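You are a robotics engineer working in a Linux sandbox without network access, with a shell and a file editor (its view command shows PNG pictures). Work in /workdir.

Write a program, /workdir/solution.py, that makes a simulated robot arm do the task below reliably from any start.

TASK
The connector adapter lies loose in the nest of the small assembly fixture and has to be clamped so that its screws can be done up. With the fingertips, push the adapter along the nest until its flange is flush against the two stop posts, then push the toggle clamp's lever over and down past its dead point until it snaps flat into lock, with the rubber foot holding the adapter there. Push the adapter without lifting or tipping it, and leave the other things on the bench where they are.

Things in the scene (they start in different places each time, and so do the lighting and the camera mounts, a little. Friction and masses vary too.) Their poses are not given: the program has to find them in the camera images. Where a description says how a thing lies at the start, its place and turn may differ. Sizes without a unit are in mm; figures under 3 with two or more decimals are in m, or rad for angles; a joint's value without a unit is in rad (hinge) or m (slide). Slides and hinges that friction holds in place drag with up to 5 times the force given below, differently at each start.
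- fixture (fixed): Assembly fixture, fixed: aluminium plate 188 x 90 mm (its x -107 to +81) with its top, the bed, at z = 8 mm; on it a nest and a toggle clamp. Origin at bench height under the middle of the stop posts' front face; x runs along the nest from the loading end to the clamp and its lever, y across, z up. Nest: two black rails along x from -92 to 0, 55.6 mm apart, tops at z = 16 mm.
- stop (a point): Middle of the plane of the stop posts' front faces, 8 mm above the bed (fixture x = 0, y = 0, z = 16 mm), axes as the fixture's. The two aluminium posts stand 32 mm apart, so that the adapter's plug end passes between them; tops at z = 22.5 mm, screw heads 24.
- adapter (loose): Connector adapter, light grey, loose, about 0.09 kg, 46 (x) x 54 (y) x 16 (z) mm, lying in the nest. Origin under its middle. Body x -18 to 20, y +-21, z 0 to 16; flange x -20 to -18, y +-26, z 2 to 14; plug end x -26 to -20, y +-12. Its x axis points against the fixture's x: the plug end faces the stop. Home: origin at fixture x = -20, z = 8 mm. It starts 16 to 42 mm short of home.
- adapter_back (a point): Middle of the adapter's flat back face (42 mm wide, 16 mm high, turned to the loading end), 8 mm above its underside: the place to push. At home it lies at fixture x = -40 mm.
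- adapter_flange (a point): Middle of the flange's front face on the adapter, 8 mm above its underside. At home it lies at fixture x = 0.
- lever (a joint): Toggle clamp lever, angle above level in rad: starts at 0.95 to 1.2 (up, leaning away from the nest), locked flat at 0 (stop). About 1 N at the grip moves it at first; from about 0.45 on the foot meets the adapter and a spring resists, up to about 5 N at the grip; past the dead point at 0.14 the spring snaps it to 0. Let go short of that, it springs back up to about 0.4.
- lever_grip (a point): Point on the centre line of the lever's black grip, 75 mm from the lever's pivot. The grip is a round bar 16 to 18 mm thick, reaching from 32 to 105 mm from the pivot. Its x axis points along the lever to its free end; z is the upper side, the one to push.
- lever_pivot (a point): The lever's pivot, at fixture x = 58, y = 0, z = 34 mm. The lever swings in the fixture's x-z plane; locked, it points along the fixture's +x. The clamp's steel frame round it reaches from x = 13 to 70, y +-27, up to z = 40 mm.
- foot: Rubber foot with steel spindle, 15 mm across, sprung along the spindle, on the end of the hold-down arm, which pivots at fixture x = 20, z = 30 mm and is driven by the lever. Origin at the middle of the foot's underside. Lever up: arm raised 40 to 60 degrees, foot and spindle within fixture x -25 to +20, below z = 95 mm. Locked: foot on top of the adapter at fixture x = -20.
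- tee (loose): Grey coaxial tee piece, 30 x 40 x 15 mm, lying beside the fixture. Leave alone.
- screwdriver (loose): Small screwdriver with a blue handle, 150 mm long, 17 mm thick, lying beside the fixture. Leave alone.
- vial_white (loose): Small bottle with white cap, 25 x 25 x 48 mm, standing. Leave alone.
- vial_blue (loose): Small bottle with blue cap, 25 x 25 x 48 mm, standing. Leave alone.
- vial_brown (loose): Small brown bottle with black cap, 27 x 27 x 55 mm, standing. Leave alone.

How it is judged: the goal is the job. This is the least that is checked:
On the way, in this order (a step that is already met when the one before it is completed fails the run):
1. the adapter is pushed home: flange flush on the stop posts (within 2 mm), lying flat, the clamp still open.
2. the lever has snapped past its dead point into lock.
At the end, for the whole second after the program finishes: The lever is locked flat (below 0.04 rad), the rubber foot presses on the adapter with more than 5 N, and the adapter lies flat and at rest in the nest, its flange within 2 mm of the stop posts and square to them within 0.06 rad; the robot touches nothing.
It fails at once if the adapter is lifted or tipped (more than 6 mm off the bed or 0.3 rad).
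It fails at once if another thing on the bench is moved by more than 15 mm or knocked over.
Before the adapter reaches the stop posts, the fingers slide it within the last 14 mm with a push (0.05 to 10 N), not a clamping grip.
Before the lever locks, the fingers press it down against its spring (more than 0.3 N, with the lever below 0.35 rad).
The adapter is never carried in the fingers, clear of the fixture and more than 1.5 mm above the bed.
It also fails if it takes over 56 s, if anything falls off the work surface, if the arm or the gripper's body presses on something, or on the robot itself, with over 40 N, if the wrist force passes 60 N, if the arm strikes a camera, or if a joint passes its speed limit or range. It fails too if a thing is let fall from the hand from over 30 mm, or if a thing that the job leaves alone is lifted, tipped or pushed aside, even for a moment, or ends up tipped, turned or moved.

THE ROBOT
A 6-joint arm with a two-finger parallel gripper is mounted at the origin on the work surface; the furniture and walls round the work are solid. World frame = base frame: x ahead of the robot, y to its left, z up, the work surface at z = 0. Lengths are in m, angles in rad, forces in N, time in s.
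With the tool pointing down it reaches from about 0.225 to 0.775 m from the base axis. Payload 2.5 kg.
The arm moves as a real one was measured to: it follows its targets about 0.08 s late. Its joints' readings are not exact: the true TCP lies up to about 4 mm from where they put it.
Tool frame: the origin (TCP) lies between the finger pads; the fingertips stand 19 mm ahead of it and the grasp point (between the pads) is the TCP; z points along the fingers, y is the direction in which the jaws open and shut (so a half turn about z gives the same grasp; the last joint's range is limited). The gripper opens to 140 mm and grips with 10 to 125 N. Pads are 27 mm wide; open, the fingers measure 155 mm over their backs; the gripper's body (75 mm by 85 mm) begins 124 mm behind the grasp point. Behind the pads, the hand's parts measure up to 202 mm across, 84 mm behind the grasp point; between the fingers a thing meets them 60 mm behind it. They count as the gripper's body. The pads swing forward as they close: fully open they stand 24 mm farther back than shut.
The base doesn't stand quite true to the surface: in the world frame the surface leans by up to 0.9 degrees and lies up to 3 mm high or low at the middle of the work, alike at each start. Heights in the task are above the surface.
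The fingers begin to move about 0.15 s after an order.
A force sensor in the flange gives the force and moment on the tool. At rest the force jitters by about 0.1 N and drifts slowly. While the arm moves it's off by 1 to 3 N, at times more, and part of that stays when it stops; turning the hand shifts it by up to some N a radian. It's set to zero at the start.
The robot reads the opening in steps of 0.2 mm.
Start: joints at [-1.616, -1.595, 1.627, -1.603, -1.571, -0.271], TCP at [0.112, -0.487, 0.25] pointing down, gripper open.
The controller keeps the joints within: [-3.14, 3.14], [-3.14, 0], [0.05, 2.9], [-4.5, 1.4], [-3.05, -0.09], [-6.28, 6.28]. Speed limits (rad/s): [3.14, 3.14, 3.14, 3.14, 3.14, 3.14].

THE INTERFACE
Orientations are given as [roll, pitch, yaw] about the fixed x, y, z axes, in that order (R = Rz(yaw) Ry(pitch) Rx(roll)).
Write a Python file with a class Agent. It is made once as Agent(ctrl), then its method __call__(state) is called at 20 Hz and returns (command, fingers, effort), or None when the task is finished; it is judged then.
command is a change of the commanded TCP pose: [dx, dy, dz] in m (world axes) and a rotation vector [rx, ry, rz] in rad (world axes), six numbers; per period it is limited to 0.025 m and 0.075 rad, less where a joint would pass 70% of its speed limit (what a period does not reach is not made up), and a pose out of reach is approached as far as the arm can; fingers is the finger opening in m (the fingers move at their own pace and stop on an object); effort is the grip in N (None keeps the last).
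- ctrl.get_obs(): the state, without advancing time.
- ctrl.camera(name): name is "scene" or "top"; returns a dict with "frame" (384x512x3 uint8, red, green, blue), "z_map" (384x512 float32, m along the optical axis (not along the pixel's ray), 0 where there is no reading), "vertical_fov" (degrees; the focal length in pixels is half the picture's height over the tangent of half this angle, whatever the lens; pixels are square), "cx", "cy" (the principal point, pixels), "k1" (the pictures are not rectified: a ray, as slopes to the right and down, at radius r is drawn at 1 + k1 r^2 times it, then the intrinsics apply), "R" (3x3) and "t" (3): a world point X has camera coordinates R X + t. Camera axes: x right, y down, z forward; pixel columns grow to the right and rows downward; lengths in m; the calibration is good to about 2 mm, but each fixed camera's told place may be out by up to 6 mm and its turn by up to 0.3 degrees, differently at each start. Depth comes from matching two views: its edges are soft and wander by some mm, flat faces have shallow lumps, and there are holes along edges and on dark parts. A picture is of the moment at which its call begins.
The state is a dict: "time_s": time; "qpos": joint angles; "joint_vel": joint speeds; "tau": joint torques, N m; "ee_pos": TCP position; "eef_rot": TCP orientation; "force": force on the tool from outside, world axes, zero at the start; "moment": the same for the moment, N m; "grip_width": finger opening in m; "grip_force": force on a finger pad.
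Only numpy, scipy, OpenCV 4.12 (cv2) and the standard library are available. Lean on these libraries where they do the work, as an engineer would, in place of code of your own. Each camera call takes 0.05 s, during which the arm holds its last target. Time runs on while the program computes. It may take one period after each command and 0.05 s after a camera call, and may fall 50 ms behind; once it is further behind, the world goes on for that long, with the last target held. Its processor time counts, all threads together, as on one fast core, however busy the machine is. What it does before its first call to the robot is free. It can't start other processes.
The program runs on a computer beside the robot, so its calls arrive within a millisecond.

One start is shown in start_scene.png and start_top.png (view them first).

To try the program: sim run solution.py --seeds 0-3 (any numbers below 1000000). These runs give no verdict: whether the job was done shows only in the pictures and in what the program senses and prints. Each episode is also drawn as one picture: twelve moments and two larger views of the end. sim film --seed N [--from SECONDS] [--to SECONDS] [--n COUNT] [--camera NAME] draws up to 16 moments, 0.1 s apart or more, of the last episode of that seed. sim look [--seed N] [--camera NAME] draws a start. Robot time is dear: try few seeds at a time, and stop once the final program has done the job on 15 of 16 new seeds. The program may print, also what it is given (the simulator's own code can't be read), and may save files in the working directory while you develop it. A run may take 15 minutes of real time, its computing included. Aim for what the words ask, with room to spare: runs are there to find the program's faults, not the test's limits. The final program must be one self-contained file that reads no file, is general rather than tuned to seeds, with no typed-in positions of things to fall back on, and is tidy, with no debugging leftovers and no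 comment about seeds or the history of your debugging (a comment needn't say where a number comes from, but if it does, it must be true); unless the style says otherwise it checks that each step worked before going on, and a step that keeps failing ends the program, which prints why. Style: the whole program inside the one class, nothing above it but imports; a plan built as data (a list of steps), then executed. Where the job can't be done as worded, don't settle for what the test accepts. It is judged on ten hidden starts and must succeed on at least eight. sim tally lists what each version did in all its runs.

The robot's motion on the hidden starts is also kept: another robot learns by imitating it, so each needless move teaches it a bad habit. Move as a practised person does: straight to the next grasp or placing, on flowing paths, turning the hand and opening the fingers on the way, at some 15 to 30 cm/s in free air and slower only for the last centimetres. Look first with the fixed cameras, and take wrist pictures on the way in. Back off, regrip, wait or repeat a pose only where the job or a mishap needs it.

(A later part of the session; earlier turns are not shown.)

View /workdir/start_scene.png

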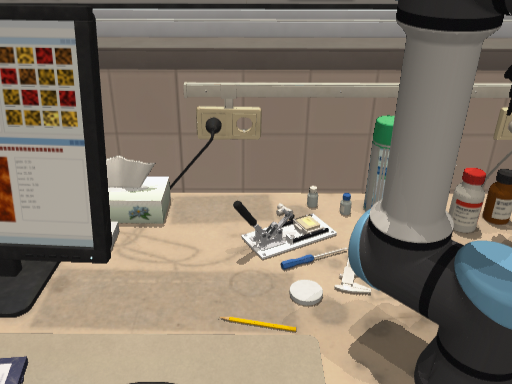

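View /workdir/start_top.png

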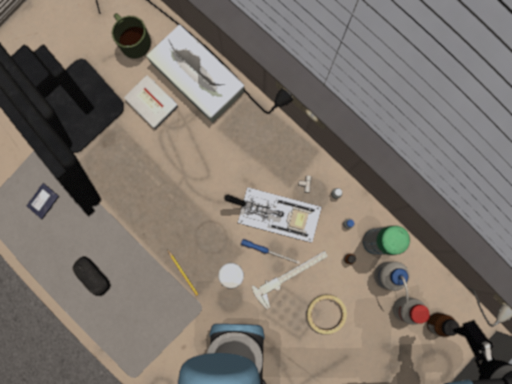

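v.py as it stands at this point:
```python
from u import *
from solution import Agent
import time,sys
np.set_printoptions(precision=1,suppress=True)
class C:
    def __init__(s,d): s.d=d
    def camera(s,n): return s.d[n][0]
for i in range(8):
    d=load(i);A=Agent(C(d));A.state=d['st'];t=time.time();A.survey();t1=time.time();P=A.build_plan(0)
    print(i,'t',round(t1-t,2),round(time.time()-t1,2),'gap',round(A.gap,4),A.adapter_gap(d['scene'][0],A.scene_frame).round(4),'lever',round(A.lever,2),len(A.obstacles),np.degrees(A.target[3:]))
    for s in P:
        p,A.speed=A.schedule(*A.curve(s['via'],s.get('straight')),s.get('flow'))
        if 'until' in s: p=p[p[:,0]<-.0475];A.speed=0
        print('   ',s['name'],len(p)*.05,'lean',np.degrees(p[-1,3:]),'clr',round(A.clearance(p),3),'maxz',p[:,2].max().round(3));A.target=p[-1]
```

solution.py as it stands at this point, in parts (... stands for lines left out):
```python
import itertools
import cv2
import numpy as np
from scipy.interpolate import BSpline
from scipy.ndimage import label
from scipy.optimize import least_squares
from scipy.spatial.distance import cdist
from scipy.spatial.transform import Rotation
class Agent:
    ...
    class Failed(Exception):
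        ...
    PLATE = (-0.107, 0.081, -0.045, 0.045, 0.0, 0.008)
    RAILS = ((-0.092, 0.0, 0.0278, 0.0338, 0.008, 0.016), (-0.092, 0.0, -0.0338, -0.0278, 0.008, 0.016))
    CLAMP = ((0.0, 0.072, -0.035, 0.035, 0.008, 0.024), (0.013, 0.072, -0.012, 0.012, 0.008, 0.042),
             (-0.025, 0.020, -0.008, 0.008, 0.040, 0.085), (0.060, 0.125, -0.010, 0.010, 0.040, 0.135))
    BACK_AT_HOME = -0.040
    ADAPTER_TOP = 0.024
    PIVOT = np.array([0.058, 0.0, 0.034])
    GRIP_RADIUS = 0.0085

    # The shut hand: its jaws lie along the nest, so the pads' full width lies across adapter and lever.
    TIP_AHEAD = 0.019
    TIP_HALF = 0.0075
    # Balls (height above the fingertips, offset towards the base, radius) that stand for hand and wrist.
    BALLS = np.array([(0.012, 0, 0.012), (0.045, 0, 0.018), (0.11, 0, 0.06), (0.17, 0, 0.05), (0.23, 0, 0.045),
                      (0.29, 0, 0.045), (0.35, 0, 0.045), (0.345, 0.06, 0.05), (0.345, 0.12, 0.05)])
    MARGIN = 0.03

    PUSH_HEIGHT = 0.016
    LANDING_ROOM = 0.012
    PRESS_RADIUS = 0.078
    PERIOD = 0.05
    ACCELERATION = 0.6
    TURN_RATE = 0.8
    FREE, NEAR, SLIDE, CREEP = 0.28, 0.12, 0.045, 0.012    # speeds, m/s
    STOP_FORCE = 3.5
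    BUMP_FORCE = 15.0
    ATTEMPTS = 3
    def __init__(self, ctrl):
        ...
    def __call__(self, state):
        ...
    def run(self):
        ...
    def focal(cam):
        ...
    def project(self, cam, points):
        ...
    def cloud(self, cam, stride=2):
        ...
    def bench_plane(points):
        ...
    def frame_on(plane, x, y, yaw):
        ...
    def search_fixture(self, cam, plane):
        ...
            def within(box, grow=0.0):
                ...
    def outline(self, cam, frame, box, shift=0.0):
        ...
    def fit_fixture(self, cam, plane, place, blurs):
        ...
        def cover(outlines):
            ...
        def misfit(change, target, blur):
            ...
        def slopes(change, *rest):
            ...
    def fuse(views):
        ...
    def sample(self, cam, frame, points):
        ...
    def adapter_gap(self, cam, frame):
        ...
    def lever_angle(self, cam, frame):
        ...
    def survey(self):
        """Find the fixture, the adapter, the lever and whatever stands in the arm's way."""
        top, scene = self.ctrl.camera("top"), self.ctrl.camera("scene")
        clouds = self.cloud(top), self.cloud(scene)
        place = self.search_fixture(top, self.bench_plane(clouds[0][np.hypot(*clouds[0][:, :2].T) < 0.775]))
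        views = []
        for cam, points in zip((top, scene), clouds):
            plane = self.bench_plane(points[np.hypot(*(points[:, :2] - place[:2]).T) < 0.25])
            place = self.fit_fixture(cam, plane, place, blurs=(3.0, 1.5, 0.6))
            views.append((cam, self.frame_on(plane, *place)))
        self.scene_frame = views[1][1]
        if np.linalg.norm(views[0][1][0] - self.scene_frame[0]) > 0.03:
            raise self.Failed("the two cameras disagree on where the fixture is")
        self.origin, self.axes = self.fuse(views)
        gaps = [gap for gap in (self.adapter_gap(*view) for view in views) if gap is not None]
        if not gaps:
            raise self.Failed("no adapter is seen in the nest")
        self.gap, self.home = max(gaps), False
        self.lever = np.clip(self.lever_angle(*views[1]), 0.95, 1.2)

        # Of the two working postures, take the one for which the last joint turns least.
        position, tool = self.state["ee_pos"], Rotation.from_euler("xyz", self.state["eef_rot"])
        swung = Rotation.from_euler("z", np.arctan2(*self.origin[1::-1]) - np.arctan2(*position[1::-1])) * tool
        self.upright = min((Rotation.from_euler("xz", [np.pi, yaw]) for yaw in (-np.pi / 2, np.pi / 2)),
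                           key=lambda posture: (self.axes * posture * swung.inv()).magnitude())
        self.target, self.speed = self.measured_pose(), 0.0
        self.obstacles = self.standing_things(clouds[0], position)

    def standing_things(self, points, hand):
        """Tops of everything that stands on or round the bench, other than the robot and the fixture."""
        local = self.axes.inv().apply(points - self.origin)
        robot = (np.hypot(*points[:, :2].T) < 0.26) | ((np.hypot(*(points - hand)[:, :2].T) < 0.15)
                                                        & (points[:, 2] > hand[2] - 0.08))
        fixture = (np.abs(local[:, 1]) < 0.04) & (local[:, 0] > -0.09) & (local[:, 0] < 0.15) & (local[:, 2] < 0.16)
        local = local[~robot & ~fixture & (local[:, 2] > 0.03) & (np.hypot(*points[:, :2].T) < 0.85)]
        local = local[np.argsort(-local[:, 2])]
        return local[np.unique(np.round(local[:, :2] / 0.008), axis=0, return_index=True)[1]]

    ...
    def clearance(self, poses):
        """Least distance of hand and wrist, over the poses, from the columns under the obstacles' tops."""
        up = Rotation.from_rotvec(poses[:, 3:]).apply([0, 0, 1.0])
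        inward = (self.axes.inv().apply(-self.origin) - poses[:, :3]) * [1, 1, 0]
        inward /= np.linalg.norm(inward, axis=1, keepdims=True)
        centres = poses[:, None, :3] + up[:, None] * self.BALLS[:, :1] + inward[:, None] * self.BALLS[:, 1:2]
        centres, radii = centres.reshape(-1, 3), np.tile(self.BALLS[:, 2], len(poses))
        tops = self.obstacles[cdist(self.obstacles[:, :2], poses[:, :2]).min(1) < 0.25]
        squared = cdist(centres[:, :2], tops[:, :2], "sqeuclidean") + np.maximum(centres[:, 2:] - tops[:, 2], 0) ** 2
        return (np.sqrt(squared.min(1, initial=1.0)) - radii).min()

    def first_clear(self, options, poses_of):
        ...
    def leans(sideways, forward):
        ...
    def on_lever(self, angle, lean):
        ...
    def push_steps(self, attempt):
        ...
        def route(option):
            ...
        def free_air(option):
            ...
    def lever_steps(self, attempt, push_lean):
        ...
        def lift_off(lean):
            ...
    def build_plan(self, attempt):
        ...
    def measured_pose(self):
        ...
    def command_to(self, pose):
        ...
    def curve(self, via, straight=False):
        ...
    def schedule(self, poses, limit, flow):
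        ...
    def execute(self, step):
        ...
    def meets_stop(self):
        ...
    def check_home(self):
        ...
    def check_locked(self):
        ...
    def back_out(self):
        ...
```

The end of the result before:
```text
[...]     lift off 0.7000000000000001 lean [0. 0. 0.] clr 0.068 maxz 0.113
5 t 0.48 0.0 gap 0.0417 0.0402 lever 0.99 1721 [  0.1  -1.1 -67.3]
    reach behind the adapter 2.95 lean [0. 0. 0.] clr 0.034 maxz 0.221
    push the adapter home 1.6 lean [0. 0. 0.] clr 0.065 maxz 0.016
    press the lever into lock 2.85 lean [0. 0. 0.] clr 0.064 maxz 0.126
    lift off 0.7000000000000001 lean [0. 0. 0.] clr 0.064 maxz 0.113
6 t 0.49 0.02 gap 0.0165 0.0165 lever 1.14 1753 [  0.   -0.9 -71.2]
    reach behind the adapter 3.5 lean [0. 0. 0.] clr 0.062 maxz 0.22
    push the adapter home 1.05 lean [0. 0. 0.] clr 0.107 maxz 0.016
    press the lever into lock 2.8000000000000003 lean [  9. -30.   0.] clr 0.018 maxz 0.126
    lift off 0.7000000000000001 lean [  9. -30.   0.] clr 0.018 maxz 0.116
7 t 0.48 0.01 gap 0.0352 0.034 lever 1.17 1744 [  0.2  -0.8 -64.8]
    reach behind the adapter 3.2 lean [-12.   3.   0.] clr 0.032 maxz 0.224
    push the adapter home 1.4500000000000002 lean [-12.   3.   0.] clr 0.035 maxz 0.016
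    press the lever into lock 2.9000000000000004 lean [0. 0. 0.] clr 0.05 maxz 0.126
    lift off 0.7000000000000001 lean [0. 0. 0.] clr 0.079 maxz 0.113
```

```bash
cd /workdir; python3 - <<'E'
s=open('solution.py').read()
s=s.replace('''        local = local[np.argsort(-local[:, 2])]
        return local[np.unique(np.round(local[:, :2] / 0.008), axis=0, return_index=True)[1]]''','''        local = local[np.argsort(-local[:, 2])]
        return local[np.unique(np.round(local / [0.008, 0.008, 0.04]), axis=0, return_index=True)[1]]''')
s=s.replace('''        squared = cdist(centres[:, :2], tops[:, :2], "sqeuclidean") + np.maximum(centres[:, 2:] - tops[:, 2], 0) ** 2
''','''        above = centres[:, 2:] - tops[:, 2]
        squared = cdist(centres[:, :2], tops[:, :2], "sqeuclidean") + (above - np.clip(above, -self.HIDDEN, 0)) ** 2
''')
s=s.replace('''    MARGIN = 0.03
''','''    MARGIN = 0.03
    HIDDEN = 0.1            # whatever the top camera sees is taken as solid this far down
''')
open('solution.py','w').write(s)
E
OMP_NUM_THREADS=1 python3 v.py | grep -v lift
cat > tail.py <<'E'


import pickle as _p
_Base = Agent
class Agent(_Base):
    def __init__(s, ctrl):
        s.log=[]; s.cams=[]; s.name=''
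        class W:
            def camera(_, n):
                c=ctrl.camera(n); s.cams.append((n,s.name,c)); return c
        super().__init__(W())
    def execute(s, step):
        s.name=step.get('name','back'); yield from super().execute(step)
    def __call__(s, st):
        r=super().__call__(st)
        if hasattr(s,'target'): s.log.append((s.name,st,s.target.copy(),s.measured_pose(),s.axes.inv().apply(st['force'])))
        if r is None:
            key='%d_%d'%tuple(np.round(s.origin[:2]*1000)) if hasattr(s,'origin') else 'none'
            print('log',key)
            _p.dump(dict(log=s.log,cams=s.cams,sf=getattr(s,'scene_frame',None)),open('/workdir/logs/%s.pkl'%key,'wb'))
        return r
E
cat > show.py <<'E'
import pickle,sys,numpy as np
np.set_printoptions(precision=1,suppress=True,linewidth=200,floatmode='fixed')
L=pickle.load(open('logs/%s.pkl'%sys.argv[1],'rb'))['log']
for i,(n,st,t,m,f) in enumerate(L):
    if len(sys.argv)>2 and not any(a in n for a in sys.argv[2:]): continue
    if n.startswith('reach') and m[2]>.06 and i%5: continue
    print('%5.2f'%st['time_s'],n[:5],t[:3]*1000,m[:3]*1000,np.degrees(m[3:]),'F',f,'w %.1f'%(st['grip_width']*1000))
E
mkdir -p logs; cat solution.py tail.py > dev.py; sim run dev.py --seeds 5; python3 show.py $(ls -t logs|head -1|sed s/.pkl//)
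```

```text
0 t 0.46 0.02 gap 0.022 0.022 lever 1.11 4284 [  0.1  -0.9 -56.3]
    reach behind the adapter 3.0500000000000003 lean [0. 0. 0.] clr 0.043 maxz 0.222
    push the adapter home 1.1500000000000001 lean [0. 0. 0.] clr 0.046 maxz 0.016
    press the lever into lock 2.9000000000000004 lean [0. 0. 0.] clr 0.05 maxz 0.126
1 t 0.48 0.01 gap 0.0362 0.0362 lever 1.12 4112 [ -0.3  -0.8 -93.8]
    reach behind the adapter 3.35 lean [0. 0. 0.] clr 0.032 maxz 0.225
    push the adapter home 1.4500000000000002 lean [0. 0. 0.] clr 0.055 maxz 0.016
    press the lever into lock 2.9000000000000004 lean [0. 0. 0.] clr 0.046 maxz 0.126
2 t 0.48 0.01 gap 0.0297 0.0287 lever 1.05 4264 [  0.   -0.8 -59.6]
    reach behind the adapter 3.1 lean [0. 0. 0.] clr 0.038 maxz 0.226
    push the adapter home 1.35 lean [0. 0. 0.] clr 0.066 maxz 0.016
    press the lever into lock 2.85 lean [0. 0. 0.] clr 0.071 maxz 0.126
3 t 0.47 0.01 gap 0.0395 0.0395 lever 1.14 4277 [  0.   -1.1 -79.3]
    reach behind the adapter 3.3000000000000003 lean [0. 0. 0.] clr 0.033 maxz 0.22
    push the adapter home 1.55 lean [0. 0. 0.] clr 0.061 maxz 0.016
    press the lever into lock 2.9000000000000004 lean [0. 0. 0.] clr 0.035 maxz 0.126
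4 t 0.48 0.01 gap 0.028 0.0267 lever 1.16 4189 [  0.2  -0.9 -59.2]
    reach behind the adapter 3.1 lean [-6.  0.  0.] clr 0.037 maxz 0.223
    push the adapter home 1.3 lean [-6.  0.  0.] clr 0.046 maxz 0.016
    press the lever into lock 2.9000000000000004 lean [0. 0. 0.] clr 0.046 maxz 0.126
5 t 0.5 0.0 gap 0.0417 0.0402 lever 0.99 4341 [  0.1  -1.1 -67.3]
    reach behind the adapter 2.95 lean [0. 0. 0.] clr 0.034 maxz 0.221
    push the adapter home 1.6 lean [0. 0. 0.] clr 0.065 maxz 0.016
    press the lever into lock 2.85 lean [0. 0. 0.] clr 0.079 maxz 0.126
6 t 0.48 0.01 gap 0.0165 0.0165 lever 1.14 4283 [  0.   -0.9 -71.2]
    reach behind the adapter 3.5 lean [0. 0. 0.] clr 0.062 maxz 0.22
    push the adapter home 1.05 lean [0. 0. 0.] clr 0.107 maxz 0.016
    press the lever into lock 2.85 lean [  3. -10.   0.] clr 0.032 maxz 0.126
7 t 0.46 0.01 gap 0.0352 0.034 lever 1.17 4302 [  0.2  -0.8 -64.8]
    reach behind the adapter 3.2 lean [-9.  3.  0.] clr 0.037 maxz 0.224
    push the adapter home 1.4500000000000002 lean [-9.  3.  0.] clr 0.055 maxz 0.016
    press the lever into lock 2.9000000000000004 lean [0. 0. 0.] clr 0.055 maxz 0.126
seed 5: ran (10.19 s, 0.49 s of it while the program computed)
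  peaks (forces smoothed over 0.04 s; joint_speed as a share of its limit): {'wrist_N': 5.65, 'joint_speed': 0.21}
  printed:
    short 0.0027955444869933524 seen 0.0034999999999999545
    lever 0.08500000000000024
    Done: the adapter is home and the clamp is locked.
    log 481_-13
seed 5 drawn, picture: /workdir/pics/film_9_5.png
1 run
 0.00 reach [-531.9  283.8  220.9] [-533.6  285.0  221.0] [  0.1  -1.1 -67.3] F [0.0 0.0 0.0] w 140.1
 0.84 reach [-511.2  270.2  219.7] [-525.0  279.3  220.5] [  0.1  -1.1 -66.0] F [-1.1  0.7 -0.7] w 117.8
 1.09 reach [-460.2  236.5  215.0] [-487.3  254.3  217.7] [  0.1  -1.0 -60.1] F [-1.8  2.3  1.3] w 55.2
 1.34 reach [-402.3  198.4  206.6] [-430.1  216.5  211.0] [  0.0  -0.8 -51.2] F [-0.4  1.4 -0.6] w 0.2
 1.59 reach [-344.9  160.5  194.8] [-372.5  178.5  200.9] [  0.0  -0.7 -42.2] F [-0.1  0.6  0.4] w 0.0
 1.84 reach [-288.0  123.1  179.6] [-315.3  140.8  187.3] [  0.0  -0.5 -33.3] F [-1.5  0.6 -0.3] w 0.0
 2.09 reach [-231.8   86.1  160.9] [-258.8  103.6  170.3] [  0.0  -0.4 -24.5] F [-1.7  0.2  1.5] w 0.0
 2.34 reach [-176.8   49.8  138.4] [-203.1   66.9  149.8] [  0.0  -0.3 -15.8] F [-2.6  2.3  0.4] w 0.0
 2.59 reach [-126.3   16.5  107.6] [-149.6   31.6  123.9] [-0.0 -0.1 -7.5] F [-2.8  1.1  1.6] w 0.0
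 2.84 reach [-102.3    0.7   67.9] [-109.8    5.6   87.5] [-0.0 -0.0 -1.3] F [-3.0  0.7  0.2] w 0.0
 3.04 reach [-101.2    0.0   40.1] [-101.3    0.2   55.0] [ 0.0 -0.0 -0.0] F [-3.3  1.1 -0.8] w 0.0
 3.09 reach [-101.2    0.0   35.5] [-101.2    0.1   48.2] [ 0.0 -0.0 -0.0] F [-3.0  1.6 -0.6] w 0.0
 3.14 reach [-101.2    0.0   31.5] [-101.2    0.1   42.4] [ 0.0 -0.0  0.0] F [-4.5  1.4  0.0] w 0.0
 3.19 reach [-101.2    0.0   28.1] [-101.2    0.1   37.4] [ 0.0 -0.0 -0.0] F [-4.5  1.0  0.4] w 0.0
 3.24 reach [-101.2    0.0   25.1] [-101.2    0.1   33.1] [ 0.0 -0.0 -0.0] F [-3.7  1.0  0.5] w 0.0
 3.29 reach [-101.2    0.0   22.4] [-101.2    0.1   29.5] [ 0.0 -0.0 -0.0] F [-3.6  1.9  1.1] w 0.0
 3.34 reach [-101.0    0.0   19.9] [-101.2    0.1   26.3] [ 0.0 -0.0 -0.0] F [-3.4  1.9 -0.0] w 0.0
 3.39 reach [-100.2    0.0   17.8] [-101.2    0.1   23.5] [ 0.0 -0.0 -0.0] F [-3.8  1.1 -0.0] w 0.0
 3.44 reach [-98.5   0.0  16.4] [-100.9    0.0   20.9] [ 0.0 -0.0 -0.0] F [-4.0  1.7 -0.2] w 0.0
 3.49 reach [-96.2   0.0  16.0] [-100.3    0.0   18.7] [ 0.0 -0.0 -0.0] F [-4.3  1.7 -1.1] w 0.0
 3.54 push  [-94.0   0.0  16.0] [-99.0   0.1  17.1] [ 0.0 -0.0 -0.0] F [-4.0  1.0 -0.8] w 0.0
 3.59 push  [-91.8   0.0  16.0] [-97.0   0.1  16.2] [ 0.0 -0.0 -0.0] F [-3.6  2.0 -0.6] w 0.0
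 3.64 push  [-89.6   0.0  16.0] [-94.9   0.1  16.0] [ 0.0 -0.0 -0.0] F [-3.6  1.5 -0.5] w 0.0
 3.69 push  [-87.4   0.0  16.0] [-92.7   0.0  16.0] [ 0.0 -0.0 -0.0] F [-3.3  0.9  0.1] w 0.0
 3.74 push  [-85.1   0.0  16.0] [-90.5  -0.0  16.0] [ 0.0  0.0 -0.0] F [-4.2  0.9 -0.4] w -0.0
 3.79 push  [-82.9   0.0  16.0] [-88.3  -0.0  16.0] [-0.0  0.0 -0.0] F [-4.5  0.7 -0.3] w -0.0
 3.84 push  [-80.7   0.0  16.0] [-86.0  -0.0  16.0] [-0.0  0.0 -0.0] F [-4.6  1.5 -0.4] w -0.0
 3.89 push  [-78.5   0.0  16.0] [-83.8  -0.0  16.0] [-0.0  0.0 -0.0] F [-3.2  1.4 -0.3] w -0.0
 3.94 push  [-76.2   0.0  16.0] [-81.6  -0.0  16.0] [ 0.0  0.0 -0.0] F [-4.0  1.6  0.2] w -0.0
 3.99 push  [-74.0   0.0  16.0] [-79.4  -0.0  16.0] [-0.0  0.0 -0.0] F [-3.7  1.5  0.5] w -0.0
 4.04 push  [-71.8   0.0  16.0] [-77.1  -0.0  16.0] [-0.0  0.0 -0.0] F [-4.3  0.3  1.2] w -0.0
 4.09 push  [-69.6   0.0  16.0] [-74.9  -0.0  16.0] [-0.0  0.0 -0.0] F [-3.9  1.2  0.1] w -0.0
 4.14 push  [-67.3   0.0  16.0] [-72.7  -0.0  16.0] [-0.0  0.0 -0.0] F [-4.2  1.6 -0.5] w -0.0
 4.19 push  [-65.1   0.0  16.0] [-70.5  -0.0  16.0] [-0.0  0.0 -0.0] F [-3.9  1.6  0.3] w -0.0
 4.24 push  [-62.9   0.0  16.0] [-68.2  -0.0  16.0] [-0.0  0.0 -0.0] F [-3.6  0.5  0.2] w -0.0
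 4.29 push  [-60.7   0.0  16.0] [-66.0  -0.0  16.0] [-0.0  0.0 -0.0] F [-4.1  1.5  0.3] w -0.0
 4.34 push  [-58.4   0.0  16.0] [-63.8  -0.0  16.0] [-0.0  0.0 -0.0] F [-3.5  0.8  1.4] w -0.0
 4.39 push  [-56.5   0.0  16.0] [-61.6  -0.0  16.0] [-0.0  0.0 -0.0] F [-3.8  1.1  1.0] w -0.0
 4.44 push  [-55.5   0.0  16.0] [-59.4  -0.0  16.0] [-0.0  0.0 -0.0] F [-3.1  0.8  0.8] w -0.0
 4.49 push  [-54.9   0.0  16.0] [-57.4  -0.0  16.0] [-0.0  0.0  0.0] F [-2.6  1.6  0.8] w -0.0
 4.54 push  [-54.3   0.0  16.0] [-56.1  -0.0  16.0] [-0.0  0.0  0.0] F [-3.5  1.3  0.3] w -0.0
 4.59 push  [-53.7   0.0  16.0] [-55.2  -0.0  16.0] [-0.0  0.0  0.0] F [-4.2  0.5  0.4] w -0.0
 4.64 push  [-53.1   0.0  16.0] [-54.6  -0.0  16.0] [-0.0  0.0  0.0] F [-3.9  0.8  0.2] w -0.0
 4.69 push  [-52.6   0.0  16.0] [-54.0  -0.0  16.0] [-0.0  0.0  0.0] F [-3.5  0.7  0.6] w -0.0
 4.74 push  [-52.0   0.0  16.0] [-53.4  -0.0  16.0] [-0.0  0.0 -0.0] F [-3.5  0.7  0.6] w -0.0
 4.79 push  [-51.4   0.0  16.0] [-52.8  -0.0  16.0] [-0.0  0.0 -0.0] F [-4.2  0.7  0.0] w -0.0
 4.84 push  [-50.8   0.0  16.0] [-52.2  -0.0  16.0] [-0.0  0.0 -0.0] F [-3.7  1.3  0.3] w -0.0
 4.89 push  [-50.2   0.0  16.0] [-51.6  -0.0  16.0] [-0.0  0.0 -0.0] F [-3.8  1.4 -0.4] w -0.0
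 4.94 push  [-49.6   0.0  16.0] [-51.1  -0.0  16.0] [-0.0  0.0 -0.0] F [-3.7  1.4  0.3] w -0.0
 4.99 push  [-49.0   0.0  16.0] [-50.5  -0.0  16.0] [-0.0  0.0 -0.0] F [-6.0  1.6 -0.2] w -0.0
 5.04 push  [-50.3  -0.0  16.0] [-50.3  -0.0  16.0] [-0.0  0.1 -0.0] F [-8.2  1.3 -0.0] w -0.0
 5.09 press [-51.0  -0.0  16.6] [-50.3  -0.0  16.1] [ 0.0  0.1 -0.0] F [-9.2  1.8  0.4] w -0.0
 5.19 press [-52.5  -0.0  18.0] [-50.7   0.0  16.1] [ 0.0  0.1 -0.0] F [-4.9  1.2 -0.3] w -0.0
 5.24 press [-54.5  -0.0  21.0] [-51.0   0.1  16.5] [ 0.0  0.1 -0.0] F [-3.0  1.3  0.1] w -0.0
 5.29 press [-56.3  -0.0  25.8] [-52.0   0.1  17.6] [ 0.0  0.0 -0.0] F [-2.7  1.5 -1.3] w -0.0
 5.34 press [-57.8  -0.0  32.2] [-53.7   0.2  20.1] [ 0.0  0.0 -0.0] F [-2.5  1.0 -2.1] w -0.0
 5.39 press [-58.8  -0.0  40.2] [-55.5   0.3  24.1] [ 0.1  0.0 -0.0] F [-2.5  0.8 -2.5] w -0.0
 5.44 press [-59.3  -0.0  49.4] [-57.1   0.3  29.8] [ 0.1  0.0 -0.0] F [-3.6  1.4 -2.3] w -0.0
 5.49 press [-59.5  -0.0  59.8] [-58.2   0.2  37.1] [ 0.1 -0.0 -0.0] F [-3.8  1.1 -1.5] w -0.0
 5.54 press [-59.5   0.0  71.4] [-59.0   0.2  45.8] [ 0.1 -0.0 -0.0] F [-3.3  0.7 -1.5] w -0.0
 5.59 press [-59.3   0.0  83.1] [-59.3   0.1  55.7] [ 0.0 -0.0 -0.0] F [-3.1 -0.0 -1.7] w -0.0
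 5.64 press [-58.6   0.0  93.4] [-59.4   0.0  66.8] [ 0.0 -0.0 -0.0] F [-3.3  2.0 -0.7] w -0.0
 5.69 press [-57.0   0.0 102.1] [-59.3  -0.1  78.2] [ 0.0 -0.0 -0.0] F [-3.9  0.8  0.4] w -0.0
 5.74 press [-54.6   0.0 109.0] [-58.8  -0.2  89.0] [-0.0  0.0 -0.0] F [-2.5  1.4  0.6] w -0.0
 5.79 press [-51.3   0.0 114.3] [-57.6  -0.3  98.4] [-0.0  0.0 -0.0] F [-4.3  1.3  1.1] w -0.0
 5.84 press [-47.2   0.0 118.5] [-55.5  -0.3 106.0] [-0.1  0.0 -0.0] F [-4.0  1.4  2.1] w -0.0
 5.89 press [-41.7   0.0 121.7] [-52.6  -0.3 112.1] [-0.1  0.0 -0.0] F [-3.9  1.4  0.9] w -0.0
 5.94 press [-34.2   0.0 124.1] [-48.7  -0.3 116.7] [-0.0  0.0 -0.0] F [-3.7  2.1  0.0] w -0.0
 5.99 press [-25.0   0.0 125.6] [-43.6  -0.2 120.3] [-0.0  0.0 -0.0] F [-4.6  1.2  1.2] w -0.0
 6.04 press [-14.2   0.0 126.0] [-36.9  -0.2 123.1] [-0.0  0.0 -0.0] F [-5.0 -0.3  0.1] w 0.0
 6.09 press [ -2.0   0.0 125.5] [-28.4  -0.2 124.9] [-0.0  0.0 -0.0] F [-4.3  1.3  0.3] w -0.0
 6.14 press [ 10.8   0.0 124.2] [-18.3  -0.3 125.7] [-0.0  0.0 -0.0] F [-3.9  1.3  0.3] w -0.0
 6.19 press [ 22.9   0.0 122.6] [ -6.8  -0.3 125.6] [-0.0  0.0 -0.0] F [-5.1  1.4  0.2] w -0.0
 6.24 press [ 33.9   0.0 120.7] [  5.6  -0.3 124.7] [-0.0  0.0 -0.0] F [-2.9  1.7 -0.4] w -0.0
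 6.29 press [ 43.8   0.0 118.8] [ 17.8  -0.2 123.3] [-0.0 -0.0 -0.0] F [-3.2  2.4 -0.5] w -0.0
 6.34 press [ 52.6   0.0 116.9] [ 29.2  -0.2 121.5] [-0.0 -0.0  0.0] F [-3.0  0.9 -0.1] w -0.0
 6.39 press [ 60.2   0.0 115.2] [ 39.6  -0.1 119.6] [-0.0 -0.0  0.0] F [-2.2  1.8 -0.6] w -0.0
 6.44 press [ 66.7   0.0 113.6] [ 48.9  -0.1 117.7] [-0.0 -0.0  0.0] F [-2.0  0.7 -0.6] w -0.0
 6.49 press [ 72.4   0.0 112.2] [ 56.9  -0.0 115.9] [ 0.0 -0.0  0.0] F [-3.2  0.4 -0.6] w -0.0
 6.54 press [ 77.4   0.0 110.9] [ 63.9   0.0 114.3] [ 0.0 -0.0  0.0] F [-3.2  0.7 -0.9] w -0.0
 6.59 press [ 81.8   0.0 109.6] [ 70.0   0.0 112.8] [ 0.0 -0.0  0.0] F [-3.0  1.4 -0.0] w -0.0
 6.64 press [ 86.0   0.0 108.1] [ 75.3   0.0 111.4] [ 0.0 -0.0  0.0] F [-3.0  0.6  0.3] w -0.0
 6.69 press [ 90.1   0.0 106.4] [ 80.0   0.0 110.1] [ 0.0 -0.0  0.0] F [-3.0  1.4  0.7] w -0.0
 6.74 press [ 94.1   0.0 104.5] [ 84.3  -0.0 108.7] [-0.0 -0.0  0.0] F [-4.5  1.8  0.6] w -0.0
 6.79 press [ 98.0   0.0 102.3] [ 88.5  -0.0 107.1] [-0.0 -0.0  0.0] F [-3.8  1.4 -0.3] w -0.0
 6.84 press [101.7   0.0  99.9] [ 92.4  -0.0 105.2] [-0.0  0.0  0.0] F [-5.2  0.9 -1.1] w -0.0
 6.89 press [105.3   0.0  97.3] [ 96.3  -0.1 103.1] [-0.0  0.0 -0.0] F [-4.3  1.6 -0.4] w -0.0
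 6.94 press [108.8   0.0  94.5] [100.0  -0.1 100.8] [-0.0  0.0 -0.0] F [-3.9  1.3 -0.7] w -0.0
 6.99 press [112.1   0.0  91.5] [103.7  -0.1  98.3] [-0.0  0.0 -0.0] F [-4.0  1.4 -0.4] w -0.0
 7.04 press [115.2   0.0  88.3] [107.2  -0.1  95.6] [-0.0  0.0 -0.0] F [-4.4  0.9  0.3] w -0.0
 7.09 press [118.1   0.0  85.0] [110.6  -0.1  92.7] [-0.0  0.0 -0.0] F [-5.3  1.8  0.7] w -0.0
 7.14 press [120.7   0.0  81.6] [113.8  -0.1  89.6] [-0.0  0.0 -0.0] F [-5.0  1.6  0.0] w -0.0
 7.19 press [123.1   0.0  78.3] [116.7  -0.1  86.3] [-0.0  0.0 -0.0] F [-4.4  1.7  1.1] w -0.0
 7.24 press [125.2   0.0  75.0] [119.5  -0.1  83.0] [-0.0  0.0 -0.0] F [-4.7  1.4  0.7] w -0.0
 7.29 press [126.9   0.0  71.9] [122.0  -0.0  79.6] [-0.0  0.0 -0.0] F [-4.8  1.3  0.3] w -0.0
 7.34 press [128.4   0.0  69.0] [124.1  -0.0  76.3] [-0.0  0.0 -0.0] F [-4.6  1.8  1.0] w -0.0
 7.39 press [129.6   0.0  66.3] [126.0  -0.0  73.2] [-0.0  0.0 -0.0] F [-6.0  0.3  0.6] w -0.0
 7.44 press [130.7   0.0  63.7] [127.6  -0.1  70.2] [-0.0  0.0 -0.0] F [-4.9  1.8  2.4] w -0.0
 7.49 press [131.6   0.0  61.4] [128.9  -0.1  67.5] [-0.0  0.0 -0.0] F [-4.0  0.6  2.3] w -0.0
 7.54 press [132.3   0.0  59.2] [130.1  -0.1  65.0] [-0.0  0.0 -0.0] F [-4.6  1.9  2.6] w -0.0
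 7.59 press [132.9   0.0  57.1] [131.0  -0.1  62.5] [-0.0  0.0 -0.0] F [-4.8  1.2  2.0] w -0.0
 7.64 press [133.5   0.0  55.2] [131.9  -0.1  60.2] [-0.0  0.0 -0.0] F [-4.0  1.1  1.7] w -0.0
 7.69 press [133.9   0.0  53.4] [132.6  -0.1  58.1] [-0.0  0.0 -0.0] F [-4.5  1.8  1.8] w -0.0
 7.74 press [134.4   0.0  51.7] [133.2  -0.1  56.1] [-0.0  0.0 -0.0] F [-3.7  1.6  1.4] w -0.0
 7.79 press [134.7   0.0  50.0] [133.7  -0.1  54.2] [-0.0  0.0 -0.0] F [-3.7  1.6  2.0] w -0.0
 7.84 press [135.1   0.0  48.5] [134.1  -0.1  52.5] [-0.0  0.0 -0.0] F [-4.1  1.3  0.6] w -0.0
 7.89 press [135.4   0.0  47.1] [134.5  -0.1  50.8] [-0.0  0.0 -0.0] F [-3.5  1.0  0.8] w -0.0
 7.94 press [135.5   0.0  46.3] [134.9  -0.1  49.2] [-0.0  0.0 -0.0] F [-3.4  0.8  0.5] w -0.0
 7.99 lift  [135.3   0.0  47.0] [135.2  -0.0  47.7] [-0.0  0.0 -0.0] F [-3.3  0.6 -0.0] w -0.0
 8.04 lift  [134.5   0.0  49.0] [135.4   0.1  46.8] [ 0.0  0.0 -0.0] F [-2.8  0.9 -0.2] w -0.0
 8.09 lift  [133.3   0.0  52.4] [135.2   0.2  46.9] [ 0.0  0.0 -0.0] F [-2.9  0.8 -0.4] w -0.0
 8.14 lift  [131.5   0.0  57.1] [134.6   0.2  48.4] [0.0 0.0 0.0] F [-2.8  1.0 -1.0] w -0.0
 8.19 lift  [129.3   0.0  63.2] [133.6   0.2  51.2] [0.0 0.0 0.0] F [-2.9  1.0 -1.0] w -0.0
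 8.24 lift  [126.5   0.0  70.6] [132.1   0.2  55.4] [0.0 0.0 0.0] F [-2.6  1.1 -1.7] w -0.0
 8.29 lift  [123.3   0.0  79.4] [130.0   0.2  60.9] [0.1 0.0 0.0] F [-2.5  0.7 -1.2] w -0.0
 8.34 lift  [120.0   0.0  88.2] [127.5   0.2  67.8] [0.0 0.0 0.0] F [-2.3  1.3 -0.8] w -0.0
 8.39 lift  [117.3   0.0  95.6] [124.5   0.1  75.9] [0.0 0.0 0.0] F [-3.1  0.7 -1.4] w -0.0
 8.44 lift  [115.0   0.0 101.7] [121.4  -0.0  84.5] [0.0 0.0 0.0] F [-3.0  1.3 -0.1] w -0.0
 8.49 lift  [113.3   0.0 106.4] [118.5  -0.2  92.4] [-0.0 -0.0 -0.0] F [-3.0  1.0  0.1] w -0.0
 8.54 lift  [112.0   0.0 109.8] [116.0  -0.2  99.1] [-0.0 -0.0 -0.0] F [-2.3  1.3  0.7] w -0.0
 8.59 lift  [111.3   0.0 111.8] [114.1  -0.3 104.4] [-0.0 -0.0 -0.0] F [-2.3  1.1  0.6] w -0.0
 8.64 lift  [111.0   0.0 112.5] [112.6  -0.3 108.3] [-0.0 -0.0 -0.0] F [-3.0  0.9  0.7] w -0.0
 8.69 lift  [111.0   0.0 112.5] [111.7  -0.2 110.9] [-0.0 -0.0 -0.0] F [-4.0  0.6  0.2] w -0.0
 8.74 lift  [111.0   0.0 112.5] [111.2  -0.2 112.2] [-0.0 -0.0 -0.0] F [-3.5  0.9  0.3] w -0.0
 8.79 lift  [111.0   0.0 112.5] [111.0  -0.1 112.5] [-0.0 -0.0 -0.0] F [-3.5  1.4  0.1] w -0.0
 8.84 lift  [111.0   0.0 112.5] [111.0  -0.1 112.6] [-0.0 -0.0 -0.0] F [-3.4  1.5 -0.0] w -0.0
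```

View /workdir/pics/film_9_5.png

```bash
cd /workdir; cat > pics.py <<'E'
import pickle,sys,numpy as np,cv2
from solution import Agent
A=Agent.__new__(Agent);rows=[]
for k in sys.argv[1:]:
    D=pickle.load(open('logs/%s.pkl'%k,'rb'));f=D['sf'];r=[]
    for n,name,c in [q for q in D['cams'] if q[0]=='scene'][1:3]:
        im=cv2.resize(c['frame'],None,fx=5,fy=5,interpolation=cv2.INTER_CUBIC)
        for b in[(-.04,-.002,-.021,.021,.024,.024),(.09,.163,0,0,.034,.034)]: cv2.polylines(im,[((A.outline(c,f,b)+.5)*5-.5).round().astype('i4')],True,(255,0,0))
        u,v=(A.project(c,f[0])*5).astype(int);r.append(im[v-(500 if len(sys.argv)<3 else 200):v+250,u-550:u+350])
    rows.append(np.hstack(r))
cv2.imwrite('t.png',np.vstack(rows)[...,::-1])
E
python3 pics.py 481_-13
```

View /workdir/t.png

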